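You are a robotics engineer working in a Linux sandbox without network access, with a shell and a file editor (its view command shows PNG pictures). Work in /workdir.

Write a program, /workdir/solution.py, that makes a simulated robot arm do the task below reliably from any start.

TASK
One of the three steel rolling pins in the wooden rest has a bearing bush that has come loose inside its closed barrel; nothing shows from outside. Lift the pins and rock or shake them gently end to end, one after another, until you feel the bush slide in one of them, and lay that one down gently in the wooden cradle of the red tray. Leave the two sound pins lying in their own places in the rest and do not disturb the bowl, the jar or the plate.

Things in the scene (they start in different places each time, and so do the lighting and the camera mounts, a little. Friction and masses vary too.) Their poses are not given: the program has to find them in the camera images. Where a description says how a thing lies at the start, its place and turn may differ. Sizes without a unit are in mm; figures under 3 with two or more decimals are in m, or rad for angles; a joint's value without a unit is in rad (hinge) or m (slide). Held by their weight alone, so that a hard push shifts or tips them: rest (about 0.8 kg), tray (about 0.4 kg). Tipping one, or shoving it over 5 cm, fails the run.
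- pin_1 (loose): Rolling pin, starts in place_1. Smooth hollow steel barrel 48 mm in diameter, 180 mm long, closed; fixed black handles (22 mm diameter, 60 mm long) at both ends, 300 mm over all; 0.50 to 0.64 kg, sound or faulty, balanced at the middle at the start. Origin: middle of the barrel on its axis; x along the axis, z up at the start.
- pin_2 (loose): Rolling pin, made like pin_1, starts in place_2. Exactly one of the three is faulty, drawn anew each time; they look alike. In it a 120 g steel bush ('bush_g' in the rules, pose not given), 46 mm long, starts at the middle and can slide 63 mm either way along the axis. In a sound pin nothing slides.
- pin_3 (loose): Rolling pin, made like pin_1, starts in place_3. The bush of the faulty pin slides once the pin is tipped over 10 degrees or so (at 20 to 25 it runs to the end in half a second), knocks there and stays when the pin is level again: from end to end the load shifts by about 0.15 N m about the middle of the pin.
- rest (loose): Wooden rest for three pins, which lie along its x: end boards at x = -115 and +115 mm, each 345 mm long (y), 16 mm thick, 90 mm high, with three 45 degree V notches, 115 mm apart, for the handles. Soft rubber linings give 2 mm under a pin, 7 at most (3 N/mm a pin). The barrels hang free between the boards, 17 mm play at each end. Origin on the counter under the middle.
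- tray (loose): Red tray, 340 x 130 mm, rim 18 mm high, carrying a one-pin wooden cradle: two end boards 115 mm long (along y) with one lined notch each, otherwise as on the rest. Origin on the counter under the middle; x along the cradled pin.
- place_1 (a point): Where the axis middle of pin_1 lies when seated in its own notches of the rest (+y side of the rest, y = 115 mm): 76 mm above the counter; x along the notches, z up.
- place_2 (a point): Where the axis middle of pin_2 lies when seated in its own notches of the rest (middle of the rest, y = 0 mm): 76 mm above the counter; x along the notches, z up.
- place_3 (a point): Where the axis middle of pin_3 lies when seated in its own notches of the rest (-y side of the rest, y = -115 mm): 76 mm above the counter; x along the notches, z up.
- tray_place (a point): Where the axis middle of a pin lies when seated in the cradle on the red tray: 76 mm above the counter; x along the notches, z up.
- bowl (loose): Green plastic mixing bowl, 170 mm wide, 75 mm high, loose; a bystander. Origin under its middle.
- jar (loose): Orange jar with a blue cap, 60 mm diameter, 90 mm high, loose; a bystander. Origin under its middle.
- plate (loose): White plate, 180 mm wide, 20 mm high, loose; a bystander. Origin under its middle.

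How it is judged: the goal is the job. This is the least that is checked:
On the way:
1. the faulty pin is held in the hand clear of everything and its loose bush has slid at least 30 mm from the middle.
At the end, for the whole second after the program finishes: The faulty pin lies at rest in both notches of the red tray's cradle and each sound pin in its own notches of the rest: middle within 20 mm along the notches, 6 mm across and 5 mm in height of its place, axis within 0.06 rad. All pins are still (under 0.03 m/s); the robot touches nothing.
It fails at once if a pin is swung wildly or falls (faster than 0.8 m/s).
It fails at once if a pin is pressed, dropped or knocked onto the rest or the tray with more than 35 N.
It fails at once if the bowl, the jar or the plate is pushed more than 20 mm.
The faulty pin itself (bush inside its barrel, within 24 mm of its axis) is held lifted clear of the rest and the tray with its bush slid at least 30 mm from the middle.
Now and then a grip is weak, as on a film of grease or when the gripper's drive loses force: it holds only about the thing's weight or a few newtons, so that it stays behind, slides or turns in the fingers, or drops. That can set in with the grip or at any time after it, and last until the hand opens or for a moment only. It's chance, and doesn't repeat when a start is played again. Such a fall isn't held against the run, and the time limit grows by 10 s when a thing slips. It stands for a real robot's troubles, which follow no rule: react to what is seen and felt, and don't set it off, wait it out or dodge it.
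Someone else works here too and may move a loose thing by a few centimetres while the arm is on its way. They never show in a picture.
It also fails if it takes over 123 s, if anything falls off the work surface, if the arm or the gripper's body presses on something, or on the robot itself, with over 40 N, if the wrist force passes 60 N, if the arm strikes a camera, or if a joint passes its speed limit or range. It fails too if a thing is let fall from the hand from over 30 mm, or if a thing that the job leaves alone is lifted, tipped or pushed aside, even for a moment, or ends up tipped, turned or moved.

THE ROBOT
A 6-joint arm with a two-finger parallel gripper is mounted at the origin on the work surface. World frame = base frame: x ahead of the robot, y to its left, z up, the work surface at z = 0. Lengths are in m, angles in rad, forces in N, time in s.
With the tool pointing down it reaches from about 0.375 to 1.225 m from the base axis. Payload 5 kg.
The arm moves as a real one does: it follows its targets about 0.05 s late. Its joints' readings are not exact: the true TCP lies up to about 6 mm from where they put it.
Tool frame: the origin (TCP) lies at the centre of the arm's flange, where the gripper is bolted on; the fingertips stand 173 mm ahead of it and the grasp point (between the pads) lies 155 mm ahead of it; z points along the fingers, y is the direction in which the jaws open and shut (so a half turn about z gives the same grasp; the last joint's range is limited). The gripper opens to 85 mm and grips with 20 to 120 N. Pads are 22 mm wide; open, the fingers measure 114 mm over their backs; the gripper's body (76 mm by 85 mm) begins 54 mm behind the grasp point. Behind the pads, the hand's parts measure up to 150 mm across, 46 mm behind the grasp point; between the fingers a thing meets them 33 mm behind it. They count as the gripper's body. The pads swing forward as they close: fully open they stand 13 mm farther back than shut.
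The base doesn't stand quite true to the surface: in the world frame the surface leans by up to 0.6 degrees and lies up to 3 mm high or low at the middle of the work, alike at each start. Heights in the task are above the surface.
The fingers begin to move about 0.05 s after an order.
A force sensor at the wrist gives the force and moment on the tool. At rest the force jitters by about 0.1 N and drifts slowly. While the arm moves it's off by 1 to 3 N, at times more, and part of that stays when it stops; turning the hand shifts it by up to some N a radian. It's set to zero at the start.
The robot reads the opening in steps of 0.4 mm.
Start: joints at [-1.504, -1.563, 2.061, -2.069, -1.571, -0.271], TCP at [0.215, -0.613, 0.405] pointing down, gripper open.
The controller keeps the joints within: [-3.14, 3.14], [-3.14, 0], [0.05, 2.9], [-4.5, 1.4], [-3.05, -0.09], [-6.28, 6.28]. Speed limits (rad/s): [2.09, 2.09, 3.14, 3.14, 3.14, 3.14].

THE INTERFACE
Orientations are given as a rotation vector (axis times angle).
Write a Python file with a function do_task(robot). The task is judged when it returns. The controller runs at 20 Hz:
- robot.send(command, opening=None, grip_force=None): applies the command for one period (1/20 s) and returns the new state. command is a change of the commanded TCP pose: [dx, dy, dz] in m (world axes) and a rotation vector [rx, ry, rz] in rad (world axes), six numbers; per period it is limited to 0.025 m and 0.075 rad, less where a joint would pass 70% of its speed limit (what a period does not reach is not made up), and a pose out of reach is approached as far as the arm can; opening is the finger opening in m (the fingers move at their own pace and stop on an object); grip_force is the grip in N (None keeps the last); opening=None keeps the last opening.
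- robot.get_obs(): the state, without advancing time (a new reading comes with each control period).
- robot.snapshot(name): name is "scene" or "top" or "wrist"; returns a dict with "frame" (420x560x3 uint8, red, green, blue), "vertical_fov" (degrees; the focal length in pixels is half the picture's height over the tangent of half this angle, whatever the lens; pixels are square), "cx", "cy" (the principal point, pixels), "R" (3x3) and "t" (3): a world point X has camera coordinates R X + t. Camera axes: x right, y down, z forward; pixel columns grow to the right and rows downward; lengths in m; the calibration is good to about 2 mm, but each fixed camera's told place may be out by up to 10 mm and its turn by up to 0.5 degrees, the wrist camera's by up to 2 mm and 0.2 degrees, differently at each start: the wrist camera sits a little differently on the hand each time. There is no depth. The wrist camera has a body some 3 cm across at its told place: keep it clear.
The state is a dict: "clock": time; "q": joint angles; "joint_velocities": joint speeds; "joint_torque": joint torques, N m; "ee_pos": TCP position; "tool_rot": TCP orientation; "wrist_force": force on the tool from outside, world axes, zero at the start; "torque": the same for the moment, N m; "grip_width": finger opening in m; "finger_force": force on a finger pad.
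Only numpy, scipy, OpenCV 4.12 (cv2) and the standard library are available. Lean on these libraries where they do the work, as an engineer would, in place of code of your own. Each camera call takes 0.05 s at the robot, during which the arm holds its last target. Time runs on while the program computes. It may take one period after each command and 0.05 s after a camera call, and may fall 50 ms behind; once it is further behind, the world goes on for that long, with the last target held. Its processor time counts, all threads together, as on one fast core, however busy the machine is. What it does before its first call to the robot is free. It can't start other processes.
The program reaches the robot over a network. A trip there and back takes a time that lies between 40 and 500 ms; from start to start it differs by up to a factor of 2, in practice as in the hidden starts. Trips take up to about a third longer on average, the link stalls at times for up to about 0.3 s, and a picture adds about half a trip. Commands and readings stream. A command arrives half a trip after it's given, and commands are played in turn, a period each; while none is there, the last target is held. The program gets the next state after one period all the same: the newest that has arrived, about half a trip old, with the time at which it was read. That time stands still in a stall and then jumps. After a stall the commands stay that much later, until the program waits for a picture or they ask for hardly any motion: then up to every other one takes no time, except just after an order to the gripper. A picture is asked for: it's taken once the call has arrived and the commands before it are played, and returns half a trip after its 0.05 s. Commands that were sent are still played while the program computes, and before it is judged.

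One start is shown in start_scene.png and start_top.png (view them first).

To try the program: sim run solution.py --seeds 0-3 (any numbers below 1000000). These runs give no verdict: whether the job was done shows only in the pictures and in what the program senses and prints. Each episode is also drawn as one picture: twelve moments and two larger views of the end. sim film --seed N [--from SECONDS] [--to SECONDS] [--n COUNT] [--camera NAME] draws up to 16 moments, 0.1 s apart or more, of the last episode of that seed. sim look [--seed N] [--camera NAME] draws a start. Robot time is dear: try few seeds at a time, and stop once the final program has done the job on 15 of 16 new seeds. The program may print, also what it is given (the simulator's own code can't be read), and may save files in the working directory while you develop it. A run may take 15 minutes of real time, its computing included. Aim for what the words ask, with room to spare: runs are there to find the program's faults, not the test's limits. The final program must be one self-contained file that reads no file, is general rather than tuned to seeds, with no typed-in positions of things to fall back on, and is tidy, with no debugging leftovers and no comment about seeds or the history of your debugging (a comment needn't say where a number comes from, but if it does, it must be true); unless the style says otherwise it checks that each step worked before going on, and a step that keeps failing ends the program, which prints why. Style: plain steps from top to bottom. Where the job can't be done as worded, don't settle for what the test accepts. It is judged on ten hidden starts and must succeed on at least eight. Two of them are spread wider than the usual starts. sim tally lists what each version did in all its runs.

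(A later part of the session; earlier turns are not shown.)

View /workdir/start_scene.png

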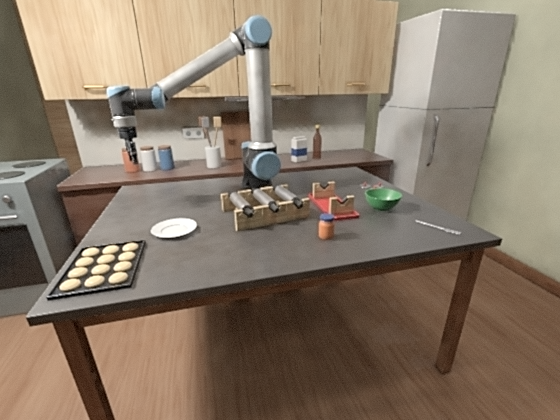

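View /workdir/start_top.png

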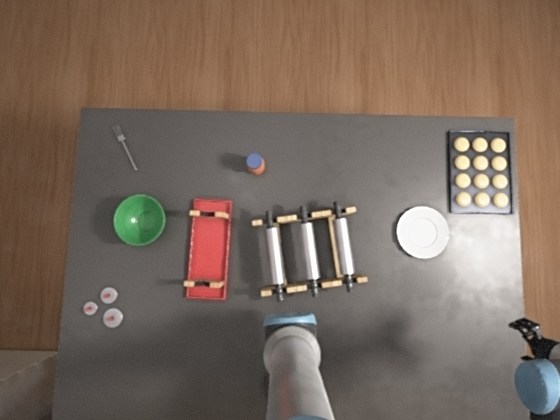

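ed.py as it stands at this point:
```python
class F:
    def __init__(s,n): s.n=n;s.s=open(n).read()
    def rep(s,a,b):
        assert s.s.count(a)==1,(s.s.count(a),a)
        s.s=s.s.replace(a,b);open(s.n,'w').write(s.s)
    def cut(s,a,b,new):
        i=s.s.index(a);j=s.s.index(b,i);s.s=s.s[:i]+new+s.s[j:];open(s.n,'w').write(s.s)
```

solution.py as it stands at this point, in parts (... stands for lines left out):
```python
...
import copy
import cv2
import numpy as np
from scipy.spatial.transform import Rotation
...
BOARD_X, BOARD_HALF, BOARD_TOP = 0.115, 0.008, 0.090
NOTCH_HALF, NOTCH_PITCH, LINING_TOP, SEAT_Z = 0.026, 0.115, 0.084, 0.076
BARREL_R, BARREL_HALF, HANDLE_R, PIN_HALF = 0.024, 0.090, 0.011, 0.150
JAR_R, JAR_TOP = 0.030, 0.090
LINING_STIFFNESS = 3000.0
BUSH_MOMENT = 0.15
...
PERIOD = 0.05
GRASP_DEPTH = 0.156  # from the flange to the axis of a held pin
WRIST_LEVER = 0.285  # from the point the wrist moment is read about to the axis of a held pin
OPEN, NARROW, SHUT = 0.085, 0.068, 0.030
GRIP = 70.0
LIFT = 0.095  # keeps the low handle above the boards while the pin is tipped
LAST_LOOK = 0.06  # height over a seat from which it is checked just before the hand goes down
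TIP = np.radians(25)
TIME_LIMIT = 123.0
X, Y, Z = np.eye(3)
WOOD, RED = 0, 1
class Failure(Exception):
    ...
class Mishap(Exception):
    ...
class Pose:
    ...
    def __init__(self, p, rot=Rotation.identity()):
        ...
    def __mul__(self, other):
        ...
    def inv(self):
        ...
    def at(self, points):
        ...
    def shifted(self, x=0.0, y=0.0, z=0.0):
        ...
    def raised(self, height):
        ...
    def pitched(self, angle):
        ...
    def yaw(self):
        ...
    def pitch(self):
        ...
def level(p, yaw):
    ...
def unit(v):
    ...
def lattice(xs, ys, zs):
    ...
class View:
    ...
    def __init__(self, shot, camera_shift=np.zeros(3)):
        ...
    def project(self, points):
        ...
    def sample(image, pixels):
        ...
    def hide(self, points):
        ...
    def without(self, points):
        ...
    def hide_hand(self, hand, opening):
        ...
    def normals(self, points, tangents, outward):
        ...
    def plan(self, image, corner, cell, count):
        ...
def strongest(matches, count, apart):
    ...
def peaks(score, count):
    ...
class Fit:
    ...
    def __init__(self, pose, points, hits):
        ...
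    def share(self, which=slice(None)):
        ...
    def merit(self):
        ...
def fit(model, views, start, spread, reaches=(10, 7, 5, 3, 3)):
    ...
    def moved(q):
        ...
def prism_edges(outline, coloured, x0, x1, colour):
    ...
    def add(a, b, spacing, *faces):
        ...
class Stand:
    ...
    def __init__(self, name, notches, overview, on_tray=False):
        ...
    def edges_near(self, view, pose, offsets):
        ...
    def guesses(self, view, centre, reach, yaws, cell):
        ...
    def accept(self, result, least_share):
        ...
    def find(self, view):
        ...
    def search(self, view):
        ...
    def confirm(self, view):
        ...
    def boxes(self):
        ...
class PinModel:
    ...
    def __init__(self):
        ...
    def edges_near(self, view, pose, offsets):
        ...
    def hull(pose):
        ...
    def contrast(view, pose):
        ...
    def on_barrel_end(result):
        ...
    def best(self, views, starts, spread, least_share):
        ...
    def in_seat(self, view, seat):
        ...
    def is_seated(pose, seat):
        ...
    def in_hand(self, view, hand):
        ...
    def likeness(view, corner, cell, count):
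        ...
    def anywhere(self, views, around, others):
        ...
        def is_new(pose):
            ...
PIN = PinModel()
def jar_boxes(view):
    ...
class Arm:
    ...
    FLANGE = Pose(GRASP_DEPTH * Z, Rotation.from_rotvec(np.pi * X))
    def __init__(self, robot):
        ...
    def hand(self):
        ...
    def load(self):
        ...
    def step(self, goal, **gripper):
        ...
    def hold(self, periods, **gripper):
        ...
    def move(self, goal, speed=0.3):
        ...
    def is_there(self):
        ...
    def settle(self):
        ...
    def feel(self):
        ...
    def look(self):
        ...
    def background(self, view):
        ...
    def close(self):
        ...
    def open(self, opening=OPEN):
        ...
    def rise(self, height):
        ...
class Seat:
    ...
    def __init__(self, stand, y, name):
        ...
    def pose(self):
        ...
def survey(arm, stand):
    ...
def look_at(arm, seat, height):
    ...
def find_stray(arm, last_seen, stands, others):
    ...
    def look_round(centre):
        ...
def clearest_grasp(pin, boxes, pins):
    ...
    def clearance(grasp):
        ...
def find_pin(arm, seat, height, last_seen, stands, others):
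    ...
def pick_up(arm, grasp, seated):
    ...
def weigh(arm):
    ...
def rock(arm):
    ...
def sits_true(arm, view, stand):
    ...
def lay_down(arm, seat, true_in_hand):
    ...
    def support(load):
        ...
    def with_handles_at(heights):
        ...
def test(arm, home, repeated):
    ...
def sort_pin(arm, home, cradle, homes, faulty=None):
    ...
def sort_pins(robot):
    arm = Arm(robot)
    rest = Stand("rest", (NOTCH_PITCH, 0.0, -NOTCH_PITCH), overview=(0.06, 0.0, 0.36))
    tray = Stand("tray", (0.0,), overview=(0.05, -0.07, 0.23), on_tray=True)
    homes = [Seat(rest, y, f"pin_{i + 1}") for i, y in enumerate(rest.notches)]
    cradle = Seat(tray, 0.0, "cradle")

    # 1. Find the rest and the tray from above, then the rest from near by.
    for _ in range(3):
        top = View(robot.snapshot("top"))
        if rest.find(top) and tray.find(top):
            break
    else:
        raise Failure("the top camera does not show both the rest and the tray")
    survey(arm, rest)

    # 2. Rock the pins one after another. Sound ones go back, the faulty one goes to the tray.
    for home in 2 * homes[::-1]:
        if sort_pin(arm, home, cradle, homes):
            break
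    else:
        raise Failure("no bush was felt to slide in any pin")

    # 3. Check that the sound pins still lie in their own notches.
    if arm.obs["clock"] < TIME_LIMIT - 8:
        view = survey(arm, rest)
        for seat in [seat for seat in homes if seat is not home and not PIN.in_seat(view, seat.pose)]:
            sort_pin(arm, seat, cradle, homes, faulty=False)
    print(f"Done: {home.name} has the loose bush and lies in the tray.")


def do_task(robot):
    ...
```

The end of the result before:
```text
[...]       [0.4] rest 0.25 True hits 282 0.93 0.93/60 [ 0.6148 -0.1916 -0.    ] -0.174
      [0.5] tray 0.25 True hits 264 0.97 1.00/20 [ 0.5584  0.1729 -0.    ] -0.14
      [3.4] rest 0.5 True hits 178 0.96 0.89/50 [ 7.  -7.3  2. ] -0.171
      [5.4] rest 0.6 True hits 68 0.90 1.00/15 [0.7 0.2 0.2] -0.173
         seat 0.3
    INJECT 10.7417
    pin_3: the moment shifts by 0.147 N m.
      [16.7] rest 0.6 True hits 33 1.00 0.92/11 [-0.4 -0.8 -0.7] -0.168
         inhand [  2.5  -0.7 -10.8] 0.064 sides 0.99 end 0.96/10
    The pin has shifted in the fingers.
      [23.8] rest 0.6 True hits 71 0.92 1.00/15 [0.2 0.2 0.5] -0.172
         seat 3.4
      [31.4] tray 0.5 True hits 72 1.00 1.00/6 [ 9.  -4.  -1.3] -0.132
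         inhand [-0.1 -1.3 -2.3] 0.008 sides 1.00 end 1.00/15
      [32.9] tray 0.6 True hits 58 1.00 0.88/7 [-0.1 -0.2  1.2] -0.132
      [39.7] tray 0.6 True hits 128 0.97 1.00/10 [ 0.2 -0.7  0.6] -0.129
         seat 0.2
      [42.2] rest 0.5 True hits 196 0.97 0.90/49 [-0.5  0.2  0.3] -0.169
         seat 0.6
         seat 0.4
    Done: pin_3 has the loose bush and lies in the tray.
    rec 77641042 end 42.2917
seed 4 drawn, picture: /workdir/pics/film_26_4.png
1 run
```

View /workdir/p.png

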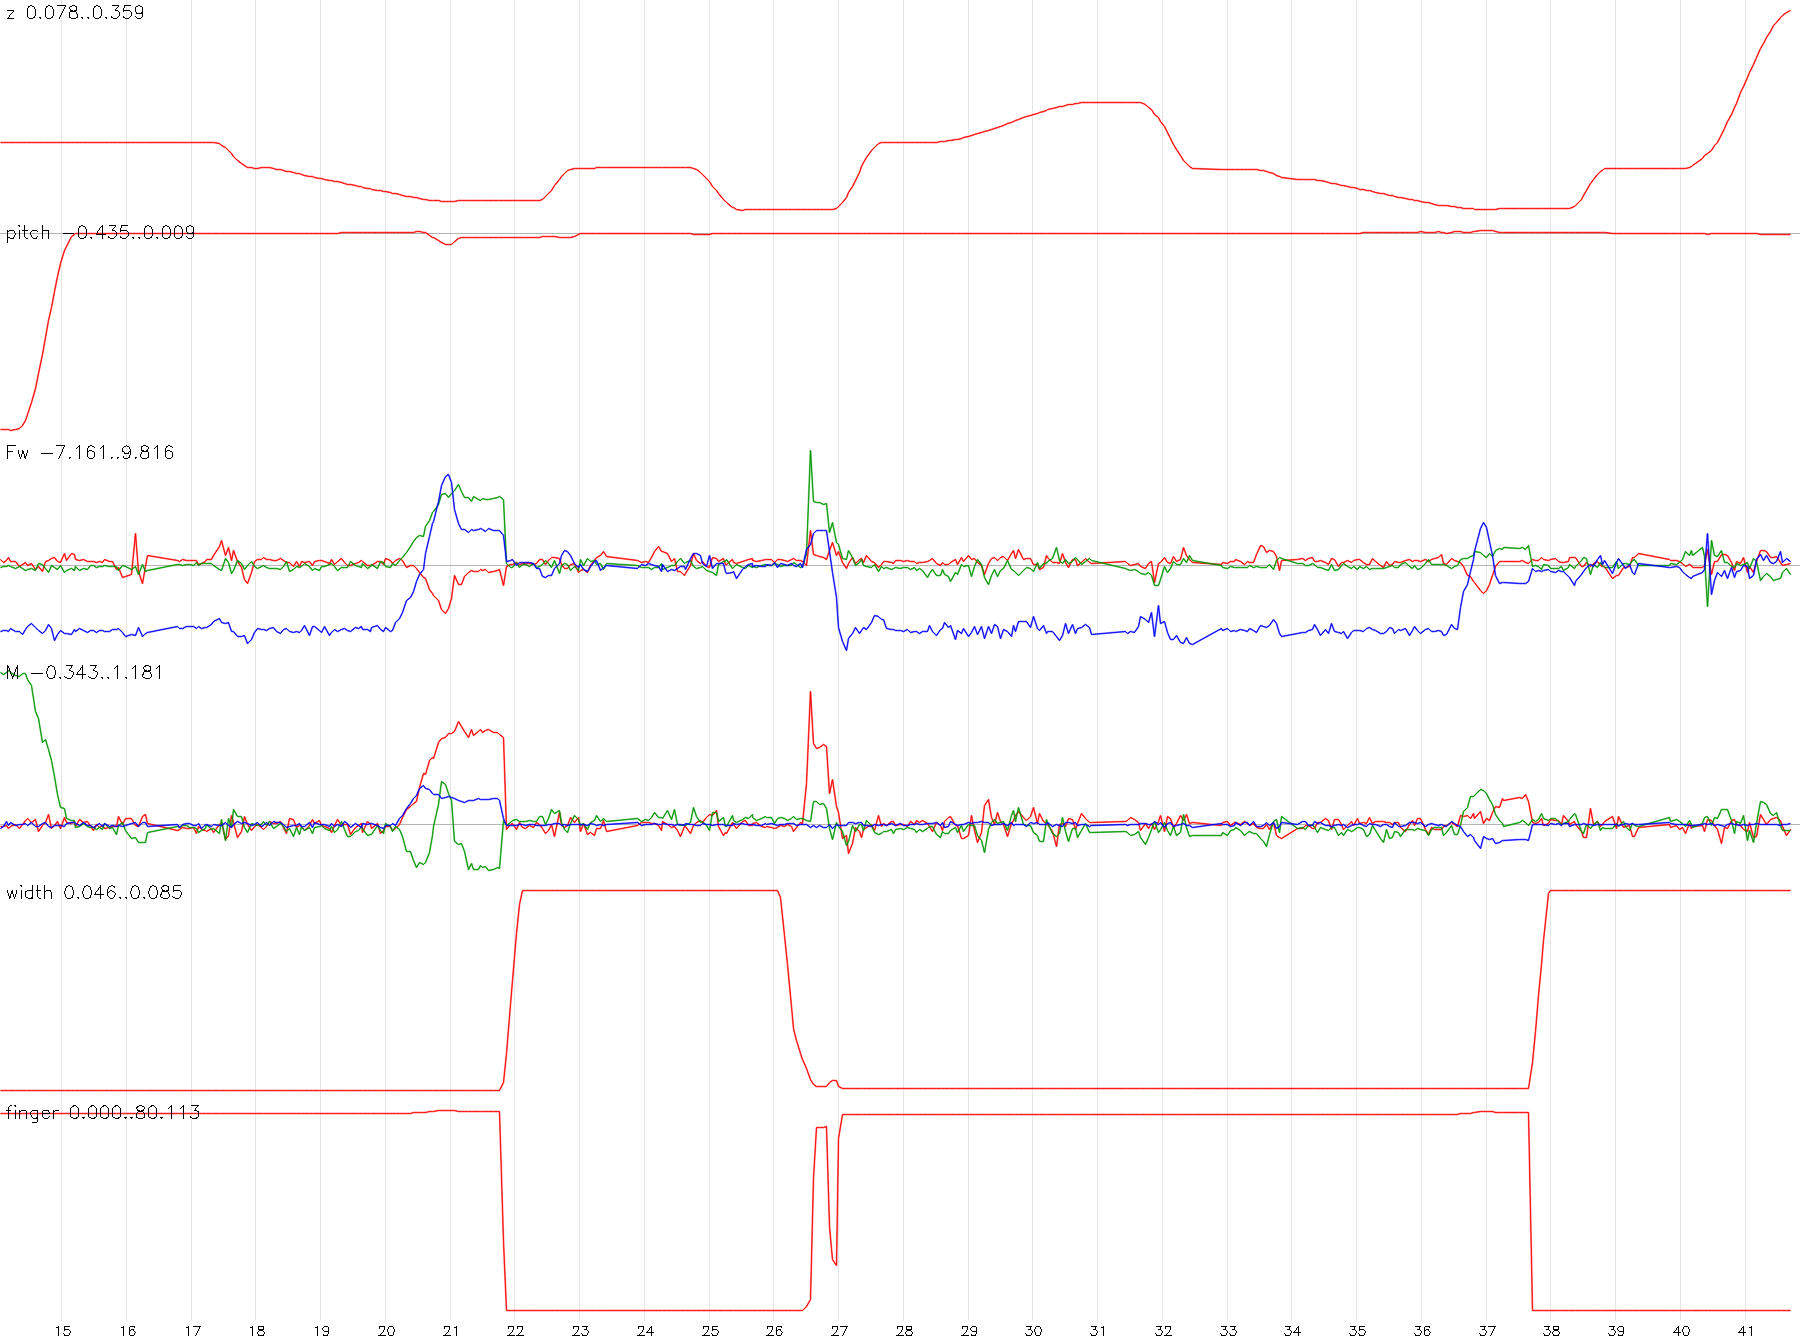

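```bash
cd /workdir; python3 - <<'E'
from ed import F
a=F('act.py')
a.rep("the faulty one goes to the tray.\n","the faulty one goes to the tray.\n    #    If all three feel sound, go round once more.\n")
E
cat vis.py act.py > solution.py; python3 -m pyflakes solution.py 2>&1 | head; awk 'length>120' solution.py; wc -l solution.py; sed -n 1,50p solution.py; sed -n '/^class Seat/,$p' solution.py
```

```text
        fits = [f for f in fits if len(f.hits) >= 35 and f.share() > least_share and f.share(self.on_barrel_end(f)) > 0.5
850 solution.py
"""Find the rolling pin with the loose bush by rocking the pins, and lay it in the tray.

The rest, the tray and the pins are found by fitting their outlines to the pictures. A pin is
tipped one way, levelled, tipped the other way and levelled again: if its bush is loose, the
moment at the wrist differs between the two level readings. Units are m, rad, N and s.
"""
import copy

import cv2
import numpy as np
from scipy.spatial.transform import Rotation

# The things
BOARD_X, BOARD_HALF, BOARD_TOP = 0.115, 0.008, 0.090
NOTCH_HALF, NOTCH_PITCH, LINING_TOP, SEAT_Z = 0.026, 0.115, 0.084, 0.076
BARREL_R, BARREL_HALF, HANDLE_R, PIN_HALF = 0.024, 0.090, 0.011, 0.150
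JAR_R, JAR_TOP = 0.030, 0.090
LINING_STIFFNESS = 3000.0
BUSH_MOMENT = 0.15

# The way of working
PERIOD = 0.05
GRASP_DEPTH = 0.156  # from the flange to the axis of a held pin
WRIST_LEVER = 0.285  # from the point the wrist moment is read about to the axis of a held pin
OPEN, NARROW, SHUT = 0.085, 0.068, 0.030
GRIP = 70.0
LIFT = 0.095  # keeps the low handle above the boards while the pin is tipped
LAST_LOOK = 0.06  # height over a seat from which it is checked just before the hand goes down
TIP = np.radians(25)
TIME_LIMIT = 123.0

X, Y, Z = np.eye(3)
WOOD, RED = 0, 1


class Failure(Exception):
    """A step keeps failing, and the program ends."""


class Mishap(Exception):
    """A try at handling a pin went wrong. The hand is empty, and it can try again."""


# ------------------------------------------------------------------------------ geometry
class Pose:
    """A position and a rotation. Pins, stands and the hand all have x along the pin, z up."""

    def __init__(self, p, rot=Rotation.identity()):
        self.p, self.rot = np.array(p, float), rot

class Seat:
    """A pair of notches in a stand."""

    def __init__(self, stand, y, name):
        self.stand, self.y, self.name = stand, y, name

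    @property
    def pose(self):
        return self.stand.pose.shifted(0, self.y, SEAT_Z)


def survey(arm, stand):
    """Find a stand anew from high enough to allow for its having been moved."""
    for aside, higher in ((0, 0), (-0.06, 0.08), (0.12, 0.08)):
        arm.move(stand.pose.shifted(*stand.overview).shifted(0, aside, higher), 0.25 if arm.holding else 0.45)
        view = arm.look()
        if stand.search(arm.background(view)):
            return view
    raise Failure(f"the wrist camera cannot find the {stand.name}")


def look_at(arm, seat, height):
    """A close picture from above a seat, with the stand's pose brought up to date."""
    for _ in range(3):
        arm.move(seat.pose.shifted(0.045, 0, height))
        view = arm.look()
        if seat.stand.confirm(arm.background(view)):
            return view
        before = seat.pose
        survey(arm, seat.stand)
        off = before.inv() * seat.pose
        if np.linalg.norm(off.p) < 0.006 and abs(off.yaw) < 0.03:
            arm.move(seat.pose.shifted(0.045, 0, height))
            return arm.look()
        print(f"The {seat.stand.name} has been moved by {1000 * np.linalg.norm(off.p):.0f} mm.")
    raise Failure(f"the {seat.stand.name} is never where it was last seen")


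def find_stray(arm, last_seen, stands, others):
    """Look for a pin that is in no seat, in pairs of pictures round where it was last seen."""
    def look_round(centre):
        radius = np.hypot(*centre.p[:2])
        x, y = centre.p[:2] * np.clip(radius, 0.42, 1.0) / radius
        views = []
        for aside in (-0.08, 0.08):
            arm.move(level([x, y, 0.45], np.clip(centre.yaw, -1.2, 1.2)).shifted(0.06, aside), 0.45)
            views.append(arm.look())
        for stand in stands:
            if np.linalg.norm(stand.pose.p[:2] - [x, y]) < 0.25:
                stand.search(views[int((arm.goal.inv() * stand.pose).p[1] > -0.08)])
        return PIN.anywhere(views, centre, [seat.pose for seat in others]), views

    for x, y in ((0, 0), (0, 0.25), (0, -0.25), (0.2, 0), (-0.2, 0)):
        centre = last_seen.shifted(x, y)
        pin, views = look_round(centre)
        if pin and np.linalg.norm((pin.p - centre.p)[:2]) > 0.12:
            pin, views = look_round(level(pin.p, pin.yaw))
        if pin:
            return level(pin.p, pin.yaw).pitched(pin.pitch), views
    raise Failure("a pin has slipped away and cannot be found")


def clearest_grasp(pin, boxes, pins):
    """The grasp of a stray pin, leaning to either side, that keeps clearest of boxes, pins and the counter."""
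    finger = np.linspace(BARREL_R, NARROW / 2 + 0.015, 4)
    hand = np.vstack([lattice([-0.011, 0.011], np.r_[finger, -finger], np.arange(-0.014, 0.04, 0.008)),
                      lattice(np.linspace(-0.03, 0.03, 5), np.linspace(-0.075, 0.075, 15), [0.046, 0.07])])

    def clearance(grasp):
        points = grasp.at(hand)
        gaps = [points[:, 2]] + [np.max(abs(box.inv().at(points)) - half, 1) for box, half in boxes]
        for other in pins:
            x, y, z = other.inv().at(points).T
            gaps.append(np.maximum(np.hypot(y, z) - BARREL_R, abs(x) - PIN_HALF))
        return np.min(gaps)

    pin = pin.raised(max(BARREL_R + 0.002 - pin.p[2], 0))
    leans = sorted(np.linspace(-0.7, 0.7, 15), key=abs)
    grasps = [Pose(pin.p, pin.rot * Rotation.from_rotvec(lean * X)) for lean in leans]
    grasp = max(grasps, key=lambda g: min(clearance(g), 0.006))
    if clearance(grasp) < -0.004:
        raise Failure("a pin has fallen where the fingers cannot reach round it")
    return grasp


def find_pin(arm, seat, height, last_seen, stands, others):
    """Find a pin that should be in a seat. Returns the grasp for it, and whether it is seated."""
    if np.linalg.norm((last_seen.p - seat.pose.p)[:2]) < 0.09:
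        pin = PIN.in_seat(look_at(arm, seat, height), seat.pose)
        if pin:
            return pin, True
    pin, views = find_stray(arm, last_seen, stands, others)
    if PIN.is_seated(pin, seat.pose):
        return seat.pose.shifted((seat.pose.inv() * pin).p[0]), True
    print("The pin is not in its notches.")
    boxes = [box for stand in stands for box in stand.boxes()] + jar_boxes(views[0]) + jar_boxes(views[1])
    return clearest_grasp(pin, boxes, [other.pose for other in others]), False


# ------------------------------------------------------------------------------ handling
def pick_up(arm, grasp, seated):
    """Grip the barrel, lift it and check that its weight is on the hand."""
    if not seated:
        arm.move(grasp.shifted(z=0.15))
        arm.open(NARROW)
    arm.move(grasp.shifted(z=LAST_LOOK))
    arm.move(grasp, 0.12)
    arm.empty_force = arm.feel()[:3]
    if np.linalg.norm(arm.empty_force) > 10:
        arm.move(grasp.shifted(z=0.12), 0.12)
        raise Mishap("the hand met something on its way down")
    if not arm.close():
        arm.open(NARROW)
        arm.move(grasp.shifted(z=0.12), 0.12)
        raise Mishap("the fingers got no firm grip")
    arm.rise(max(grasp.p[2], SEAT_Z) + LIFT)
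    weigh(arm)


def weigh(arm):
    """The held pin's weight, and the load at the wrist."""
    load = arm.feel()
    weight = arm.empty_force[2] - load[2]
    if weight < 2.0:
        arm.holding = False
        raise Mishap("the pin's weight is not on the hand")
    return weight, load


def rock(arm):
    """Tip the pin to each end in turn. Returns how far its moment shifts between the two."""
    upright, moments = arm.goal, []
    for tip in (TIP, -TIP):
        arm.move(upright.pitched(tip))
        arm.hold(10)
        arm.move(upright)
        moments.append(weigh(arm)[1][3:] @ upright.rot.apply(Y))
    return moments[0] - moments[1]


def sits_true(arm, view, stand):
    """Whether the pin still sits in the fingers as it was gripped, in a picture taken over a stand."""
    off = PIN.in_hand(view, arm.goal)
    if off is None:
        print("The pin has shifted in the fingers.")
        return False
    # The jaws centre the pin, so what is seen off centre is the camera's own error.
    arm.camera_offset -= off.p[1]
    stand.pose = stand.pose.shifted(0, -off.p[1])
    return True


def lay_down(arm, seat, true_in_hand):
    """Lower each end of the pin until its notch carries it, and let go."""
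    place, handles = seat.pose, np.outer([BOARD_X, -BOARD_X], X)
    weight, hanging = weigh(arm)

    def support(load):
        """The upward forces on the far and the near handle."""
        force, moment = place.rot.inv().apply((load - hanging).reshape(2, 3))
        return force[2] / 2 + np.array([-1, 1]) * (moment[1] + WRIST_LEVER * force[0]) / (2 * BOARD_X)

    def with_handles_at(heights):
        tilt = np.arcsin((heights[1] - heights[0]) / (2 * BOARD_X))
        return place.raised(heights.mean() - place.p[2]).pitched(tilt)

    arm.move(place.raised(0.045 if true_in_hand else 0.06), 0.2)
    arm.settle()
    for _ in range(500):
        carried = support(arm.load)
        seen, aim = arm.hand.at(handles)[:, 2], arm.goal.at(handles)[:, 2]
        if carried.sum() > weight - 0.7 and carried.min() > weight / 4:
            arm.move(with_handles_at(seen))
            carried = support(arm.feel())
            if carried.sum() > 0.6 * weight and carried.min() > weight / 8:
                arm.open()
                return
        elif seen.mean() < place.p[2] - 0.012 or abs(seen[0] - seen[1]) > 0.1:
            break
        else:
            # Readings come late: never lead the last one by more than the linings can give.
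            free_lead = np.clip(seen - place.p[2] - 0.008, 0.0035, 0.006)
            lead = np.where(carried < 1.0, free_lead, (weight + 2 - 2 * carried) / LINING_STIFFNESS)
            arm.step(with_handles_at(aim + np.clip(seen - lead - aim, -0.001, 0)))
    raise Failure(f"the pin finds no support in the {seat.stand.name}")


def test(arm, home, repeated):
    """Rock the held pin over its seat.

    Returns whether its bush is loose (None if that is in doubt), and whether it sits true in the hand.
    """
    arm.move(home.pose.raised(LIFT), 0.2)
    shift = rock(arm)
    print(f"{home.name}: the moment shifts by {shift:.3f} N m.")
    true_in_hand = sits_true(arm, look_at(arm, home, LIFT), home.stand)
    if abs(shift - BUSH_MOMENT) < BUSH_MOMENT / 2.5:
        return True, true_in_hand
    # A pin that has turned in the fingers may not have been tipped far enough: once is no proof.
    sound = abs(shift) < BUSH_MOMENT / 3 and (true_in_hand or repeated)
    return (False if sound else None), true_in_hand


def sort_pin(arm, home, cradle, homes, faulty=None):
    """Test the pin of one seat, unless its state is known, and see it into its proper seat.

    Returns whether it is the faulty one.
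    """
    stands, others = [home.stand, cradle.stand], [seat for seat in homes if seat is not home]
    seat, last_seen, height, tested = home, home.pose, LAST_LOOK, False
    for tries_left in range(5, -1, -1):
        grasp, seated = find_pin(arm, seat, height, last_seen, stands, others)
        if seated and faulty is not None and seat is (cradle if faulty else home):
            return faulty
        if not tries_left:
            raise Failure(f"{home.name} could not be tested and put in its place")
        try:
            pick_up(arm, grasp, seated)
            true_in_hand = True
            if faulty is None:
                faulty, true_in_hand = test(arm, home, tested)
                tested = True
            elif not faulty:
                true_in_hand = sits_true(arm, look_at(arm, home, LIFT), home.stand)
            if faulty and true_in_hand:  # one that has shifted goes back first, to be gripped anew
                true_in_hand = sits_true(arm, survey(arm, cradle.stand), cradle.stand)
                seat = cradle
                look_at(arm, cradle, LAST_LOOK if true_in_hand else LIFT)
            lay_down(arm, seat, true_in_hand)
            last_seen, height = seat.pose, LAST_LOOK
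        except Mishap as mishap:
            print(f"{home.name}: {mishap}.")
            last_seen, height = level(arm.hand.p, arm.hand.yaw), 2 * LAST_LOOK  # it may lie on top of the others
            arm.open()
        arm.rise(SEAT_Z + height)


def sort_pins(robot):
    arm = Arm(robot)
    rest = Stand("rest", (NOTCH_PITCH, 0.0, -NOTCH_PITCH), overview=(0.06, 0.0, 0.36))
    tray = Stand("tray", (0.0,), overview=(0.05, -0.07, 0.23), on_tray=True)
    homes = [Seat(rest, y, f"pin_{i + 1}") for i, y in enumerate(rest.notches)]
    cradle = Seat(tray, 0.0, "cradle")

    # 1. Find the rest and the tray from above, then the rest from near by.
    for _ in range(3):
        top = View(robot.snapshot("top"))
        if rest.find(top) and tray.find(top):
            break
    else:
        raise Failure("the top camera does not show both the rest and the tray")
    survey(arm, rest)

    # 2. Rock the pins one after another. Sound ones go back, the faulty one goes to the tray.
    #    If all three feel sound, go round once more.
    for home in 2 * homes[::-1]:
        if sort_pin(arm, home, cradle, homes):
            break
    else:
        raise Failure("no bush was felt to slide in any pin")

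    # 3. Check that the sound pins still lie in their own notches.
    if arm.obs["clock"] < TIME_LIMIT - 8:
        view = survey(arm, rest)
        for seat in [seat for seat in homes if seat is not home and not PIN.in_seat(view, seat.pose)]:
            sort_pin(arm, seat, cradle, homes, faulty=False)
    print(f"Done: {home.name} has the loose bush and lies in the tray.")


def do_task(robot):
    try:
        sort_pins(robot)
    except Failure as why:
        print(f"Stopped: {why}.")
```

```bash
cd /workdir; python3 - <<'E'
from ed import F
v=F('vis.py')
v.rep('''        fits = [f for f in fits if len(f.hits) >= 35 and f.share() > least_share and f.share(self.on_barrel_end(f)) > 0.5
                and any''','''        fits = [f for f in fits
                if len(f.hits) >= 35 and f.share() > least_share and f.share(self.on_barrel_end(f)) > 0.5
                and any''')
E
cat vis.py act.py > solution.py; sed -n '92,/^class Seat/p' solution.py
```

```bash
cd /workdir; sleep 2; sim run solution.py --seeds 100-107
```

```text
class View:
    """One picture with its camera model and maps of what is wooden, red, light and grey."""

    def __init__(self, shot, camera_shift=np.zeros(3)):
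        self.rgb = shot["frame"].astype(np.float32)
        self.focal = len(self.rgb) / 2 / np.tan(np.radians(shot["vertical_fov"]) / 2)
        self.centre = np.array([shot["cx"], shot["cy"]])
        self.R = np.array(shot["R"])
        self.t = np.array(shot["t"]) - self.R @ camera_shift
        self.eye = -self.R.T @ self.t
        r, g, b = cv2.split(self.rgb)
        wood = np.minimum(g - b, r - g + 15) / (g + b + 120) / 0.11
        red = (r - 2 * g + b) / (r + g + 120) / 0.30
        self.colour = np.clip(cv2.merge([wood, red]), 0, 1.2)
        brightest, darkest = cv2.max(cv2.max(r, g), b), cv2.min(cv2.min(r, g), b)
        self.light = np.log(g + 30)
        self.grey = np.float32(brightest - darkest < 10 + 0.2 * brightest)
        self.usable = np.ones_like(r)

    def project(self, points):
        c = points @ self.R.T + self.t
        return self.focal * c[..., :2] / np.maximum(c[..., 2:], 1e-3) + self.centre

    @staticmethod
    def sample(image, pixels):
        return cv2.remap(image, pixels.astype(np.float32), None, cv2.INTER_LINEAR)

    def hide(self, points):
        """Ignore the part of the picture that the hull of these world points covers."""
        hull = cv2.convexHull(np.clip(self.project(points), -5000, 5000).astype(np.int32))
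        cv2.fillConvexPoly(self.usable, hull, 0)

    def without(self, points):
        view = copy.copy(self)
        view.usable = self.usable.copy()
        view.hide(points)
        return view

    def hide_hand(self, hand, opening):
        for side in (-1, 1):
            pad = lattice([-0.013, 0.013], side * (opening / 2 + np.array([-0.002, 0.018])), [-0.016, 0.03])
            links = lattice([-0.021, 0.021], side * (opening / 2 + np.array([-0.004, 0.03])), [0.02, 0.07])
            self.hide(hand.at(pad))
            self.hide(hand.at(links))

    def normals(self, points, tangents, outward):
        """Pixels of edge points, and the edges' outward unit normals in the picture."""
        px = self.project(points)
        along = unit(self.project(points + 1e-4 * tangents) - px)
        n = np.stack([-along[:, 1], along[:, 0]], 1)
        side = np.sum(n * (self.project(points + 1e-4 * outward) - px), 1)
        return px, n * np.where(side < 0, -1, 1)[:, None]

    def plan(self, image, corner, cell, count):
        """An image seen square on in the xy plane of a frame: rows along its x, columns along its y."""
        lens = np.array([[self.focal, 0, self.centre[0]], [0, self.focal, self.centre[1]], [0, 0, 1]])
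        plane = np.column_stack([*(cell * corner.rot.apply([Y, X]) @ self.R.T), self.R @ corner.p + self.t])
        return cv2.warpPerspective(image, lens @ plane, (count, count), flags=cv2.INTER_LINEAR | cv2.WARP_INVERSE_MAP)


def strongest(matches, count, apart):
    """The best poses of (score, pose) pairs, leaving out near repeats."""
    kept = []
    for _, pose in sorted(matches, key=lambda match: -match[0]):
        if all(np.linalg.norm((pose.p - k.p)[:2]) + 0.1 * abs(pose.yaw - k.yaw) > apart for k in kept):
            kept.append(pose)
            if len(kept) == count:
                break
    return kept


def peaks(score, count):
    """Indices of the highest local maxima of a score map."""
    i, j = np.nonzero((score > 0.05) & (score >= cv2.dilate(score, np.ones((7, 7), np.uint8))))
    best = np.argsort(-score[i, j])[:count]
    return zip(i[best], j[best])


class Fit:
    """A fitted pose, the model's outline points in view, and how well each lies on an edge (0 to 1)."""

    def __init__(self, pose, points, hits):
        self.pose, self.points, self.hits = pose, points, hits

    def share(self, which=slice(None)):
        return self.hits[which].sum() / max(len(self.hits[which]), 1)

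    @property
    def merit(self):
        return self.hits.sum() - 0.3 * len(self.hits)


def fit(model, views, start, spread, reaches=(10, 7, 5, 3, 3)):
    """Pull a model's outline onto the edges in the views.

    spread says how far the pose may leave start: one sigma of three shifts and three turns, in
    its own axes. reaches says how many pixels away each round looks for an edge.
    """
    def moved(q):
        return start * Pose(q[:3], Rotation.from_rotvec(q[3:]))

    q, prior = np.zeros(6), np.diag(1 / np.array(spread, float) ** 2)
    for reach in reaches:
        pose, offsets = moved(q), np.arange(-reach - 2.5, reach + 2.6, 0.5)
        nudged = [moved(q + 1e-5 * d) for d in np.eye(6)]
        found = []
        for view in views:
            points, px, n, rays, strength = model.edges_near(view, pose, offsets)
            usable = view.sample(view.usable, rays).min(1) > 0.99
            rows = np.arange(len(px))
            k = (strength[:, 1:-1] * (1 - 0.5 * (offsets[5:-5] / reach) ** 2)).argmax(1) + 1
            a, b, c = strength[rows, k - 1], strength[rows, k], strength[rows, k + 1]
            gap = offsets[k + 4] + 0.5 * np.clip(0.5 * (a - c) / np.minimum(a - 2 * b + c, -1e-6), -1, 1)
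            slope = np.stack([np.sum((view.project(p.at(points)) - px) * n, 1) for p in nudged], 1) / 1e-5
            found.append([v[usable] for v in (points, gap, slope, np.minimum(b, 1) * (b > 0.5))])
        points, gap, slope, weight = (np.concatenate(v) for v in zip(*found))
        step = np.zeros(6)
        for _ in range(6):
            w = 0.2 * weight / (1 + ((gap - slope @ step) / (0.3 * reach)) ** 2)
            step = np.linalg.solve((slope.T * w) @ slope + prior, (slope.T * w) @ gap - prior @ q)
        q = q + step
    return Fit(moved(q), points, weight * (abs(gap - slope @ step) < 2))


def prism_edges(outline, coloured, x0, x1, colour):
    """Points on the edges of an anticlockwise (y, z) outline drawn out from x0 to x1.

    Each row holds the point and the tangent; then, for each of the two faces that meet there,
    its normal (zero if it lacks the colour) and the way off the face; and last the colour.
    """
    corners = np.array([[0, y, z] for y, z in outline])
    ways = unit(np.roll(corners, -1, 0) - corners)
    normals = np.cross(ways, X) * np.array(coloured)[:, None]
    rows = []

    def add(a, b, spacing, *faces):
        n = int(np.linalg.norm(b - a) / spacing)
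        for u in (np.arange(n) + 1) / (n + 1):
            rows.append(np.r_[a + u * (b - a), unit(b - a), np.concatenate(faces), colour])

    for i, a in enumerate(corners):
        b = corners[(i + 1) % len(corners)]
        spacing = 0.002 if x1 - x0 < 0.05 else 0.008
        add(a + x0 * X, a + x1 * X, spacing, normals[i], -ways[i], normals[i - 1], ways[i - 1])
        for x, out in ((x0, -X), (x1, X)):
            add(a + x * X, b + x * X, 0.006, normals[i], out, out, np.cross(ways[i], X))
    return np.array(rows)


class Stand:
    """Two notched end boards: the rest, or the cradle with its red tray."""

    def __init__(self, name, notches, overview, on_tray=False):
        self.name, self.notches, self.overview, self.on_tray = name, notches, overview, on_tray
        self.pose = None
        self.half = half = NOTCH_PITCH * len(notches) / 2
        foot = 0.005 if on_tray else 0.0
        outline, wooden = [(-half, foot), (half, foot), (half, BOARD_TOP)], [1, 1, 1]
        for y in notches:
            outline += [(y + NOTCH_HALF, BOARD_TOP), (y + NOTCH_HALF, LINING_TOP), (y, LINING_TOP - NOTCH_HALF),
                        (y - NOTCH_HALF, LINING_TOP), (y - NOTCH_HALF, BOARD_TOP)]
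            wooden += [1, 0, 0, 1, 1]
        outline, wooden = outline + [(-half, BOARD_TOP)], wooden + [1]
        parts = [prism_edges(outline, wooden, x - BOARD_HALF, x + BOARD_HALF, WOOD) for x in (-BOARD_X, BOARD_X)]
        if on_tray:
            rim = [(-0.065, 0), (0.065, 0), (0.065, 0.018), (-0.065, 0.018)]
            parts.append(prism_edges(rim, [1, 1, 1, 1], -0.17, 0.17, RED))
        self.edges = np.vstack(parts)

    def edges_near(self, view, pose, offsets):
        """Outline points where the colour ends, and the edge strength along their normals."""
        e, turn = self.edges, pose.rot.as_matrix().T
        sight = pose.inv().at(view.eye) - e[:, :3]
        first, second = np.sum(sight * e[:, 6:9], 1) > 0, np.sum(sight * e[:, 12:15], 1) > 0
        e, first = e[first ^ second], first[first ^ second]
        outward = np.where(first[:, None], e[:, 9:12], e[:, 15:18])
        px, n = view.normals(pose.at(e[:, :3]), e[:, 3:6] @ turn, outward @ turn)
        rays = px[:, None] + offsets[None, :, None] * n[:, None]
        tint = view.sample(view.colour, rays)[np.arange(len(px)), :, e[:, 18].astype(int)]
        fades = np.clip((tint[:, :-8] - tint[:, 8:] - 0.08) / 0.3, 0, 1)
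        rgb = view.sample(view.rgb, rays)
        return e[:, :3], px, n, rays, fades * np.linalg.norm(rgb[:, 2:-6] - rgb[:, 6:-2], axis=2) / 40

    def guesses(self, view, centre, reach, yaws, cell):
        """Likely poses, from matching the wooden board tops in a plan view of their plane."""
        size = int(0.24 / cell)
        gx, gy = np.mgrid[-size:size + 1, -size:size + 1] * cell
        middle = size + int(reach / cell)
        corner = Pose(centre).shifted(-middle * cell, -middle * cell, BOARD_TOP)
        tint = (np.clip((view.colour - 0.25) / 0.3, 0, 1) - 0.4) * view.usable[..., None]
        wood, red = cv2.split(view.plan(tint, corner, cell, 2 * middle + 1))
        matches = []
        for yaw in yaws:
            x, y = abs(gx * np.cos(yaw) + gy * np.sin(yaw)), abs(gy * np.cos(yaw) - gx * np.sin(yaw))
            notch = np.min([abs(y - n) for n in self.notches], 0) < NOTCH_HALF
            board = abs(x - BOARD_X) < BOARD_HALF
            top = board & ~notch & (y < self.half)
            bare = (board & ~top & (y < self.half + 0.02)) | ((abs(x - BOARD_X - 0.02) < 0.008) & (y < self.half))
            floor = (x < 0.09) & (y < 0.05)
            score = cv2.matchTemplate(wood, np.float32(top / top.sum() - bare / bare.sum()), cv2.TM_CCORR)
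            redness = cv2.matchTemplate(red, np.float32(floor / floor.sum()), cv2.TM_CCORR)
            score += redness * (0.5 if self.on_tray else -0.5)
            matches += [(score[i, j], level(corner.at([(i + size) * cell, (j + size) * cell, -BOARD_TOP]), yaw))
                        for i, j in peaks(score, 3)]
        return strongest(matches, 8, 0.012)

    def accept(self, result, least_share):
        """Take a fit as the stand's pose if the edges both across and along the board tops agree with it."""
        x, _, z = result.points.T
        across = (z > LINING_TOP - 1e-4) & (abs(abs(x) - BOARD_X) < BOARD_HALF - 1e-4)
        along = (z > BOARD_TOP - 1e-4) & ~across
        if any(result.hits[edges].sum() < 3 or result.share(edges) < least
               for edges, least in ((across, least_share), (along, least_share / 2))):
            return False
        self.pose = level(result.pose.at(SEAT_Z * Z) - SEAT_Z * Z, result.pose.yaw)
        return True

    def find(self, view):
        """Search the whole workspace in the top camera's picture."""
        guesses = self.guesses(view, np.array([0.7, 0, 0]), 0.6, np.radians(np.arange(-80, 81, 5)), 0.006)
        fits = [fit(self, [view], guess, [0.05, 0.05, 1e-4, 1e-4, 1e-4, 0.2], (4, 3, 3)) for guess in guesses]
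        return bool(fits) and self.accept(max(fits, key=lambda f: f.merit), 0.25)

    def search(self, view):
        """Search round the last known pose in a wrist picture."""
        guesses = self.guesses(view, self.pose.p, 0.09, self.pose.yaw + np.radians(np.arange(-21, 22, 3)), 0.004)
        fits = [fit(self, [view], guess, [0.05, 0.05, 0.004, 0.004, 0.004, 0.2]) for guess in [self.pose] + guesses]
        return self.accept(max(fits, key=lambda f: f.merit), 0.5)

    def confirm(self, view):
        """Check and refine the known pose in a close wrist picture."""
        return self.accept(fit(self, [view], self.pose, [0.01, 0.01, 0.002, 0.003, 0.003, 0.02]), 0.6)

    def boxes(self):
        """The solid parts, each as its middle's pose and its half sizes."""
        boxes = [(self.pose.shifted(x, 0, BOARD_TOP / 2), [BOARD_HALF, self.half, BOARD_TOP / 2])
                 for x in (-BOARD_X, BOARD_X)]
        if self.on_tray:
            boxes += [(self.pose.shifted(0, y, 0.009), [0.17, 0.003, 0.009]) for y in (-0.062, 0.062)]
        return boxes


class PinModel:
    """The outline of a rolling pin: the sides and ends of its barrel and handles."""

    def __init__(self):
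        rows = []  # x, radius, which side (0 on an end), angle from the camera's direction
        for sign in (-1, 1):
            for radius, xs in ((BARREL_R, np.arange(0.004, 0.088, 0.008)), (HANDLE_R, np.arange(0.104, 0.148, 0.004))):
                rows += [(x, radius, sign, 0) for x in np.r_[xs, -xs]]
            rows += [(sign * BARREL_HALF, BARREL_R, 0, angle) for angle in np.linspace(-1, 1, 15)]
            rows += [(sign * PIN_HALF, HANDLE_R, 0, angle) for angle in np.linspace(-0.8, 0.8, 7)]
        self.x, self.radius, self.side, self.angle = np.array(rows).T

    def edges_near(self, view, pose, offsets):
        """Outline points, and the strength of sharp edges (not shading) along their normals."""
        eye, turn = pose.inv().at(view.eye), pose.rot.as_matrix().T
        grazing = np.arccos(np.minimum(self.radius / np.hypot(eye[1], eye[2]), 1))
        angle = np.arctan2(eye[2], eye[1]) + self.angle + self.side * grazing
        radial = np.outer(np.cos(angle), Y) + np.outer(np.sin(angle), Z)
        points = np.outer(self.x, X) + self.radius[:, None] * radial
        on_end = (self.side == 0)[:, None]
        tangent = np.where(on_end, np.cross(X, radial), X)
        outward = np.where(on_end, np.outer(np.sign(self.x), X), radial)
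        px, n = view.normals(pose.at(points), tangent @ turn, outward @ turn)
        rays = px[:, None] + offsets[None, :, None] * n[:, None]
        along = np.stack([-n[:, 1], n[:, 0]], 1)[:, None]
        rgb = np.mean([view.sample(view.rgb, rays + k * along) for k in (-3, -1, 1, 3)], 0)
        step, trend = rgb[:, 3:-5] - rgb[:, 5:-3], (rgb[:, :-8] - rgb[:, 8:]) / 4
        return points, px, n, rays, np.sqrt(np.linalg.norm(step - 0.7 * trend, axis=2) / 12)

    @staticmethod
    def hull(pose):
        """Points a little outside the barrel."""
        ring = np.linspace(0, 2 * np.pi, 16, endpoint=False)
        return pose.at([[x, (BARREL_R + 0.001) * np.cos(a), (BARREL_R + 0.001) * np.sin(a)]
                        for x in (-BARREL_HALF - 0.01, BARREL_HALF + 0.01) for a in ring])

    @staticmethod
    def contrast(view, pose):
        """How much lighter the grey barrel is than the handles, at the ends that are in view."""
        ends = []
        for sign in (-1, 1):
            barrel = view.project(pose.at(lattice(sign * np.linspace(0.06, 0.08, 5), [-0.008, 0, 0.008], [0.022])))
            handle = view.project(pose.at(lattice(sign * np.linspace(0.102, 0.125, 5), [-0.005, 0, 0.005], [0.01])))
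            px = np.stack([barrel, handle])
            if view.sample(view.usable, px).min() > 0.99:
                bright, dark = np.median(view.sample(view.light, px), 1)
                ends.append((bright - dark) * np.median(view.sample(view.grey, px)[0]))
        return min(ends, default=np.nan)

    @staticmethod
    def on_barrel_end(result):
        return abs(abs(result.points[:, 0]) - BARREL_HALF) < 1e-4

    def best(self, views, starts, spread, least_share):
        """The best fit from several starts, or None if none shows a pin."""
        fits = [fit(self, views, start, spread, (7, 5, 3, 3)) for start in starts]
        fits = [f for f in fits
                if len(f.hits) >= 35 and f.share() > least_share and f.share(self.on_barrel_end(f)) > 0.5
                and any(self.contrast(view, f.pose) > 0.2 for view in views)]
        return max(fits, key=Fit.share).pose if fits else None

    def in_seat(self, view, seat):
        """The pose of the pin that lies in both notches of a seat, or None."""
        starts = [seat.shifted(x) for x in np.linspace(-0.02, 0.02, 11)]
        pose = self.best([view], starts, [0.02, 0.002, 0.002, 1e-4, 0.01, 0.01], 0.55)
        return seat.shifted((seat.inv() * pose).p[0]) if pose and self.is_seated(pose, seat) else None

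    @staticmethod
    def is_seated(pose, seat):
        off = seat.inv() * pose
        return np.all(abs(off.p) < [0.0175, 0.004, 0.005]) and max(abs(off.yaw), abs(off.pitch)) < 0.035

    def in_hand(self, view, hand):
        """The pin's pose relative to the hand if it still sits the way it was gripped, or None."""
        result = fit(self, [view], hand, [0.005, 0.002, 0.004, 1e-4, 0.04, 0.01], (14, 10, 6, 4, 3))
        off, on_end = hand.inv() * result.pose, self.on_barrel_end(result)
        seen = result.share(~on_end) > 0.65 and (on_end.sum() < 8 or result.share(on_end) > 0.55)
        return off if seen and np.all(abs(off.p) < [0.007, 0.005, 0.007]) and abs(off.pitch) < 0.06 else None

    @staticmethod
    def likeness(view, corner, cell, count):
        """How much each cell of a plan view looks like the middle of a pin that lies along its x.

        That is a narrow light strip with dark handles at both ends, all of it without colour.
        """
        light = cv2.blur(view.plan(view.light, corner, cell, count), (round(0.012 / cell), round(0.021 / cell)))
        grey = view.plan(view.grey * view.usable, corner, cell, count)
        barrel = cv2.erode(light, np.ones((round(0.147 / cell), 1), np.uint8))
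        handles = np.max([np.roll(light, round(x / cell), 0) for x in (-0.13, -0.11, 0.11, 0.13)], 0)
        centred = cv2.blur(light, (round(0.033 / cell), round(0.147 / cell)))
        beside = cv2.morphologyEx(light, cv2.MORPH_OPEN, np.ones((1, round(0.063 / cell)), np.uint8))
        whole = cv2.blur(grey, (round(0.012 / cell), round(0.27 / cell))) ** 4
        return np.clip(np.minimum(np.minimum(barrel, centred) - handles, 2 * (barrel - beside)), 0, 0.6) * whole

    def anywhere(self, views, around, others):
        """The pose of a pin that may lie anyhow, from two views, leaving out the other pins."""
        cell, middle, matches = 0.003, 110, []
        for yaw in around.yaw + np.radians(np.arange(-90, 90, 4)):
            for z in np.linspace(BARREL_R, 0.124, 5):
                corner = level([*around.p[:2], z], yaw).shifted(-middle * cell, -middle * cell)
                score = sum(self.likeness(view, corner, cell, 2 * middle + 1) for view in views)
                matches += [(score[i, j], corner.shifted(i * cell, j * cell)) for i, j in peaks(score, 4)]

        def is_new(pose):
            return all(abs((other.inv() * pose).p[1]) > 0.022 or abs(other.yaw - pose.yaw) > 0.3
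                       or np.linalg.norm(other.p - pose.p) > 0.15 for other in others)

        spread = [0.03, 0.03, 0.03, 1e-4, 0.3, 0.2]
        fits = [fit(self, views, guess.pitched(pitch), spread, (12, 8, 4))
                for guess in strongest([m for m in matches if is_new(m[1])], 12, 0.01)
                for pitch in (-0.3, -0.15, 0, 0.15, 0.3)]
        fits = sorted((f for f in fits if is_new(f.pose)), key=lambda f: -f.merit)
        return self.best(views, [f.pose for f in fits[:5]], spread, 0.65)


PIN = PinModel()


def jar_boxes(view):
    """A box round the jar, if its blue cap is in the picture."""
    r, g, b = cv2.split(view.rgb)
    count, _, stats, centres = cv2.connectedComponentsWithStats(np.uint8((b > 1.25 * r + 10) & (b > 1.1 * g)))
    if count < 2 or stats[1:, cv2.CC_STAT_AREA].max() < 500:
        return []
    cap = centres[1 + stats[1:, cv2.CC_STAT_AREA].argmax()]
    ray = view.R.T @ np.r_[(cap - view.centre) / view.focal, 1]
    top = view.eye + ray * (JAR_TOP - view.eye[2]) / ray[2]
    return [(Pose(top - JAR_TOP / 2 * Z), [JAR_R, JAR_R, JAR_TOP / 2])]


# ----------------------------------------------------------------------------------- arm
class Arm:
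    """Moves the hand: the frame between the pads in which a gripped pin lies."""

    FLANGE = Pose(GRASP_DEPTH * Z, Rotation.from_rotvec(np.pi * X))

    def __init__(self, robot):
        self.robot, self.obs = robot, robot.get_obs()
        self.goal = self.hand
        self.holding = False
        self.empty_force = np.zeros(3)
        self.camera_offset = 0.0  # of the wrist camera from its told place, along the jaws

    @property
    def hand(self):
        return Pose(self.obs["ee_pos"], Rotation.from_rotvec(self.obs["tool_rot"])) * self.FLANGE.inv()

    @property
    def load(self):
        """The force and the moment at the wrist as six numbers, in world axes."""
        return np.r_[self.obs["wrist_force"], self.obs["torque"]]

    def step(self, goal, **gripper):
        old, new = self.goal * self.FLANGE, goal * self.FLANGE
        self.obs = self.robot.send(np.r_[new.p - old.p, (new.rot * old.rot.inv()).as_rotvec()], **gripper)
        self.goal = goal
        if self.holding and self.obs["grip_width"] < 0.038:
            self.holding = False
            raise Mishap("the pin slipped out of the fingers")

    def hold(self, periods, **gripper):
        for _ in range(periods):
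            self.step(self.goal, **gripper)

    def move(self, goal, speed=0.3):
        """A straight move that starts and stops smoothly."""
        start = self.goal
        shift, turn = goal.p - start.p, (goal.rot * start.rot.inv()).as_rotvec()
        distance, angle = np.linalg.norm(shift), np.linalg.norm(turn)
        duration = max(np.pi / 2 * distance / speed, np.pi / 2 * angle / 0.8, 2.5 * np.sqrt(distance))
        periods = int(np.ceil(duration / PERIOD))
        for i in range(periods):
            u = 0.5 - 0.5 * np.cos(np.pi * (i + 1) / periods)
            self.step(Pose(start.p + u * shift, Rotation.from_rotvec(u * turn) * start.rot))

    def is_there(self):
        off = self.goal.inv() * self.hand
        return np.linalg.norm(off.p) < 0.003 and off.rot.magnitude() < 0.01

    def settle(self):
        """Wait until the readings, which come late, show the hand at rest at its goal."""
        for _ in range(2):
            for _ in range(50):
                self.hold(1)
                if self.is_there() and np.abs(self.obs["joint_velocities"]).max() < 0.012:
                    return
            goal, self.goal = self.goal, self.hand
            self.move(goal, 0.05)
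        raise Failure("the arm does not reach its goal")

    def feel(self):
        """The load at the wrist with the hand at rest."""
        self.settle()
        readings = {}
        for _ in range(30):
            self.hold(1)
            readings[self.obs["clock"]] = self.load
            if len(readings) == 6:
                break
        return np.median(list(readings.values()), 0)

    def look(self):
        """A wrist picture with the hand at rest."""
        self.hold(4)
        shot = self.robot.snapshot("wrist")
        self.obs = self.robot.get_obs()
        if not self.is_there():
            self.settle()
            shot = self.robot.snapshot("wrist")
        view = View(shot, self.camera_offset * self.goal.rot.apply(Y))
        view.hide_hand(self.goal, self.obs["grip_width"])
        return view

    def background(self, view):
        """A wrist picture less the held pin."""
        return view.without(PIN.hull(self.goal)) if self.holding else view

    def close(self):
        """Close the fingers, slowly where they meet the barrel. Returns whether they grip it."""
        self.hold(4, opening=0.058, grip_force=GRIP)
        for opening in np.linspace(0.056, 0.044, 8):
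            self.hold(1, opening=opening)
        for _ in range(30):
            self.hold(1, opening=SHUT)
            if self.obs["finger_force"] > 0.6 * GRIP:
                break
        self.holding = 0.042 < self.obs["grip_width"] < 0.052 and self.obs["finger_force"] > 0.6 * GRIP
        return self.holding

    def open(self, opening=OPEN):
        self.holding = False
        for _ in range(60):
            self.hold(1, opening=opening, grip_force=GRIP)
            if abs(self.obs["grip_width"] - opening) < 0.006:
                return
        raise Failure("the fingers do not open")

    def rise(self, height):
        """Straight up to at least this height, and upright."""
        self.move(self.goal.raised(max(height - self.goal.p[2], 0)), 0.2)
        self.move(level(self.goal.p, self.goal.yaw))


# ------------------------------------------------------------------------------- looking
class Seat:
```

```text
seed 100: ran (62.98 s, 0.94 s of it while the program computed)
  peaks (forces smoothed over 0.04 s; joint_speed as a share of its limit): {'wrist_N': 8.99, 'joint_speed': 0.37}
  printed:
    pin_3: the pin slipped out of the fingers.
    pin_3: the moment shifts by -0.000 N m.
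    pin_2: the moment shifts by 0.140 N m.
    Done: pin_2 has the loose bush and lies in the tray.
seed 101: ran (76.59 s, 1.02 s of it while the program computed)
  peaks (forces smoothed over 0.04 s; joint_speed as a share of its limit): {'wrist_N': 8.84, 'joint_speed': 0.37}
  printed:
    pin_3: the moment shifts by 0.014 N m.
    pin_2: the moment shifts by -0.006 N m.
    pin_1: the moment shifts by 0.153 N m.
    Done: pin_1 has the loose bush and lies in the tray.
seed 102: ran (33.28 s, 0.74 s of it while the program computed)
  peaks (forces smoothed over 0.04 s; joint_speed as a share of its limit): {'wrist_N': 8.56, 'joint_speed': 0.36}; upsets: ['tray was moved 26 mm at 19.4 s']
  printed:
    pin_3: the moment shifts by 0.145 N m.
    Done: pin_3 has the loose bush and lies in the tray.
seed 103: ran (42.46 s, 0.93 s of it while the program computed)
  peaks (forces smoothed over 0.04 s; joint_speed as a share of its limit): {'wrist_N': 9.15, 'joint_speed': 0.31}; upsets: ['tray was moved 18 mm at 24.8 s']
  printed:
    pin_3: the moment shifts by 0.138 N m.
    Done: pin_3 has the loose bush and lies in the tray.
seed 104: ran (54.39 s, 0.88 s of it while the program computed)
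  peaks (forces smoothed over 0.04 s; joint_speed as a share of its limit): {'wrist_N': 9.56, 'joint_speed': 0.41}
  printed:
    pin_3: the moment shifts by -0.002 N m.
    pin_2: the moment shifts by 0.148 N m.
    Done: pin_2 has the loose bush and lies in the tray.
seed 105: ran (57.73 s, 0.96 s of it while the program computed)
  peaks (forces smoothed over 0.04 s; joint_speed as a share of its limit): {'wrist_N': 9.07, 'joint_speed': 0.41}; upsets: ['tray was moved 29 mm at 42.1 s']
  printed:
    pin_3: the moment shifts by 0.016 N m.
    pin_2: the moment shifts by 0.140 N m.
    The tray has been moved by 29 mm.
    Done: pin_2 has the loose bush and lies in the tray.
seed 106: ran (34.62 s, 0.76 s of it while the program computed)
  peaks (forces smoothed over 0.04 s; joint_speed as a share of its limit): {'wrist_N': 9.75, 'joint_speed': 0.36}
  printed:
    pin_3: the moment shifts by 0.134 N m.
    Done: pin_3 has the loose bush and lies in the tray.
seed 107: ran (33.05 s, 0.77 s of it while the program computed)
  peaks (forces smoothed over 0.04 s; joint_speed as a share of its limit): {'wrist_N': 8.09, 'joint_speed': 0.31}
  printed:
    pin_3: the moment shifts by 0.142 N m.
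    Done: pin_3 has the loose bush and lies in the tray.
seed 100 drawn, picture: /workdir/pics/film_34_100.png
seed 101 drawn, picture: /workdir/pics/film_34_101.png
seed 102 drawn, picture: /workdir/pics/film_34_102.png
seed 103 drawn, picture: /workdir/pics/film_34_103.png
seed 104 drawn, picture: /workdir/pics/film_34_104.png
seed 105 drawn, picture: /workdir/pics/film_34_105.png
seed 106 drawn, picture: /workdir/pics/film_34_106.png
seed 107 drawn, picture: /workdir/pics/film_34_107.png
8 run
```

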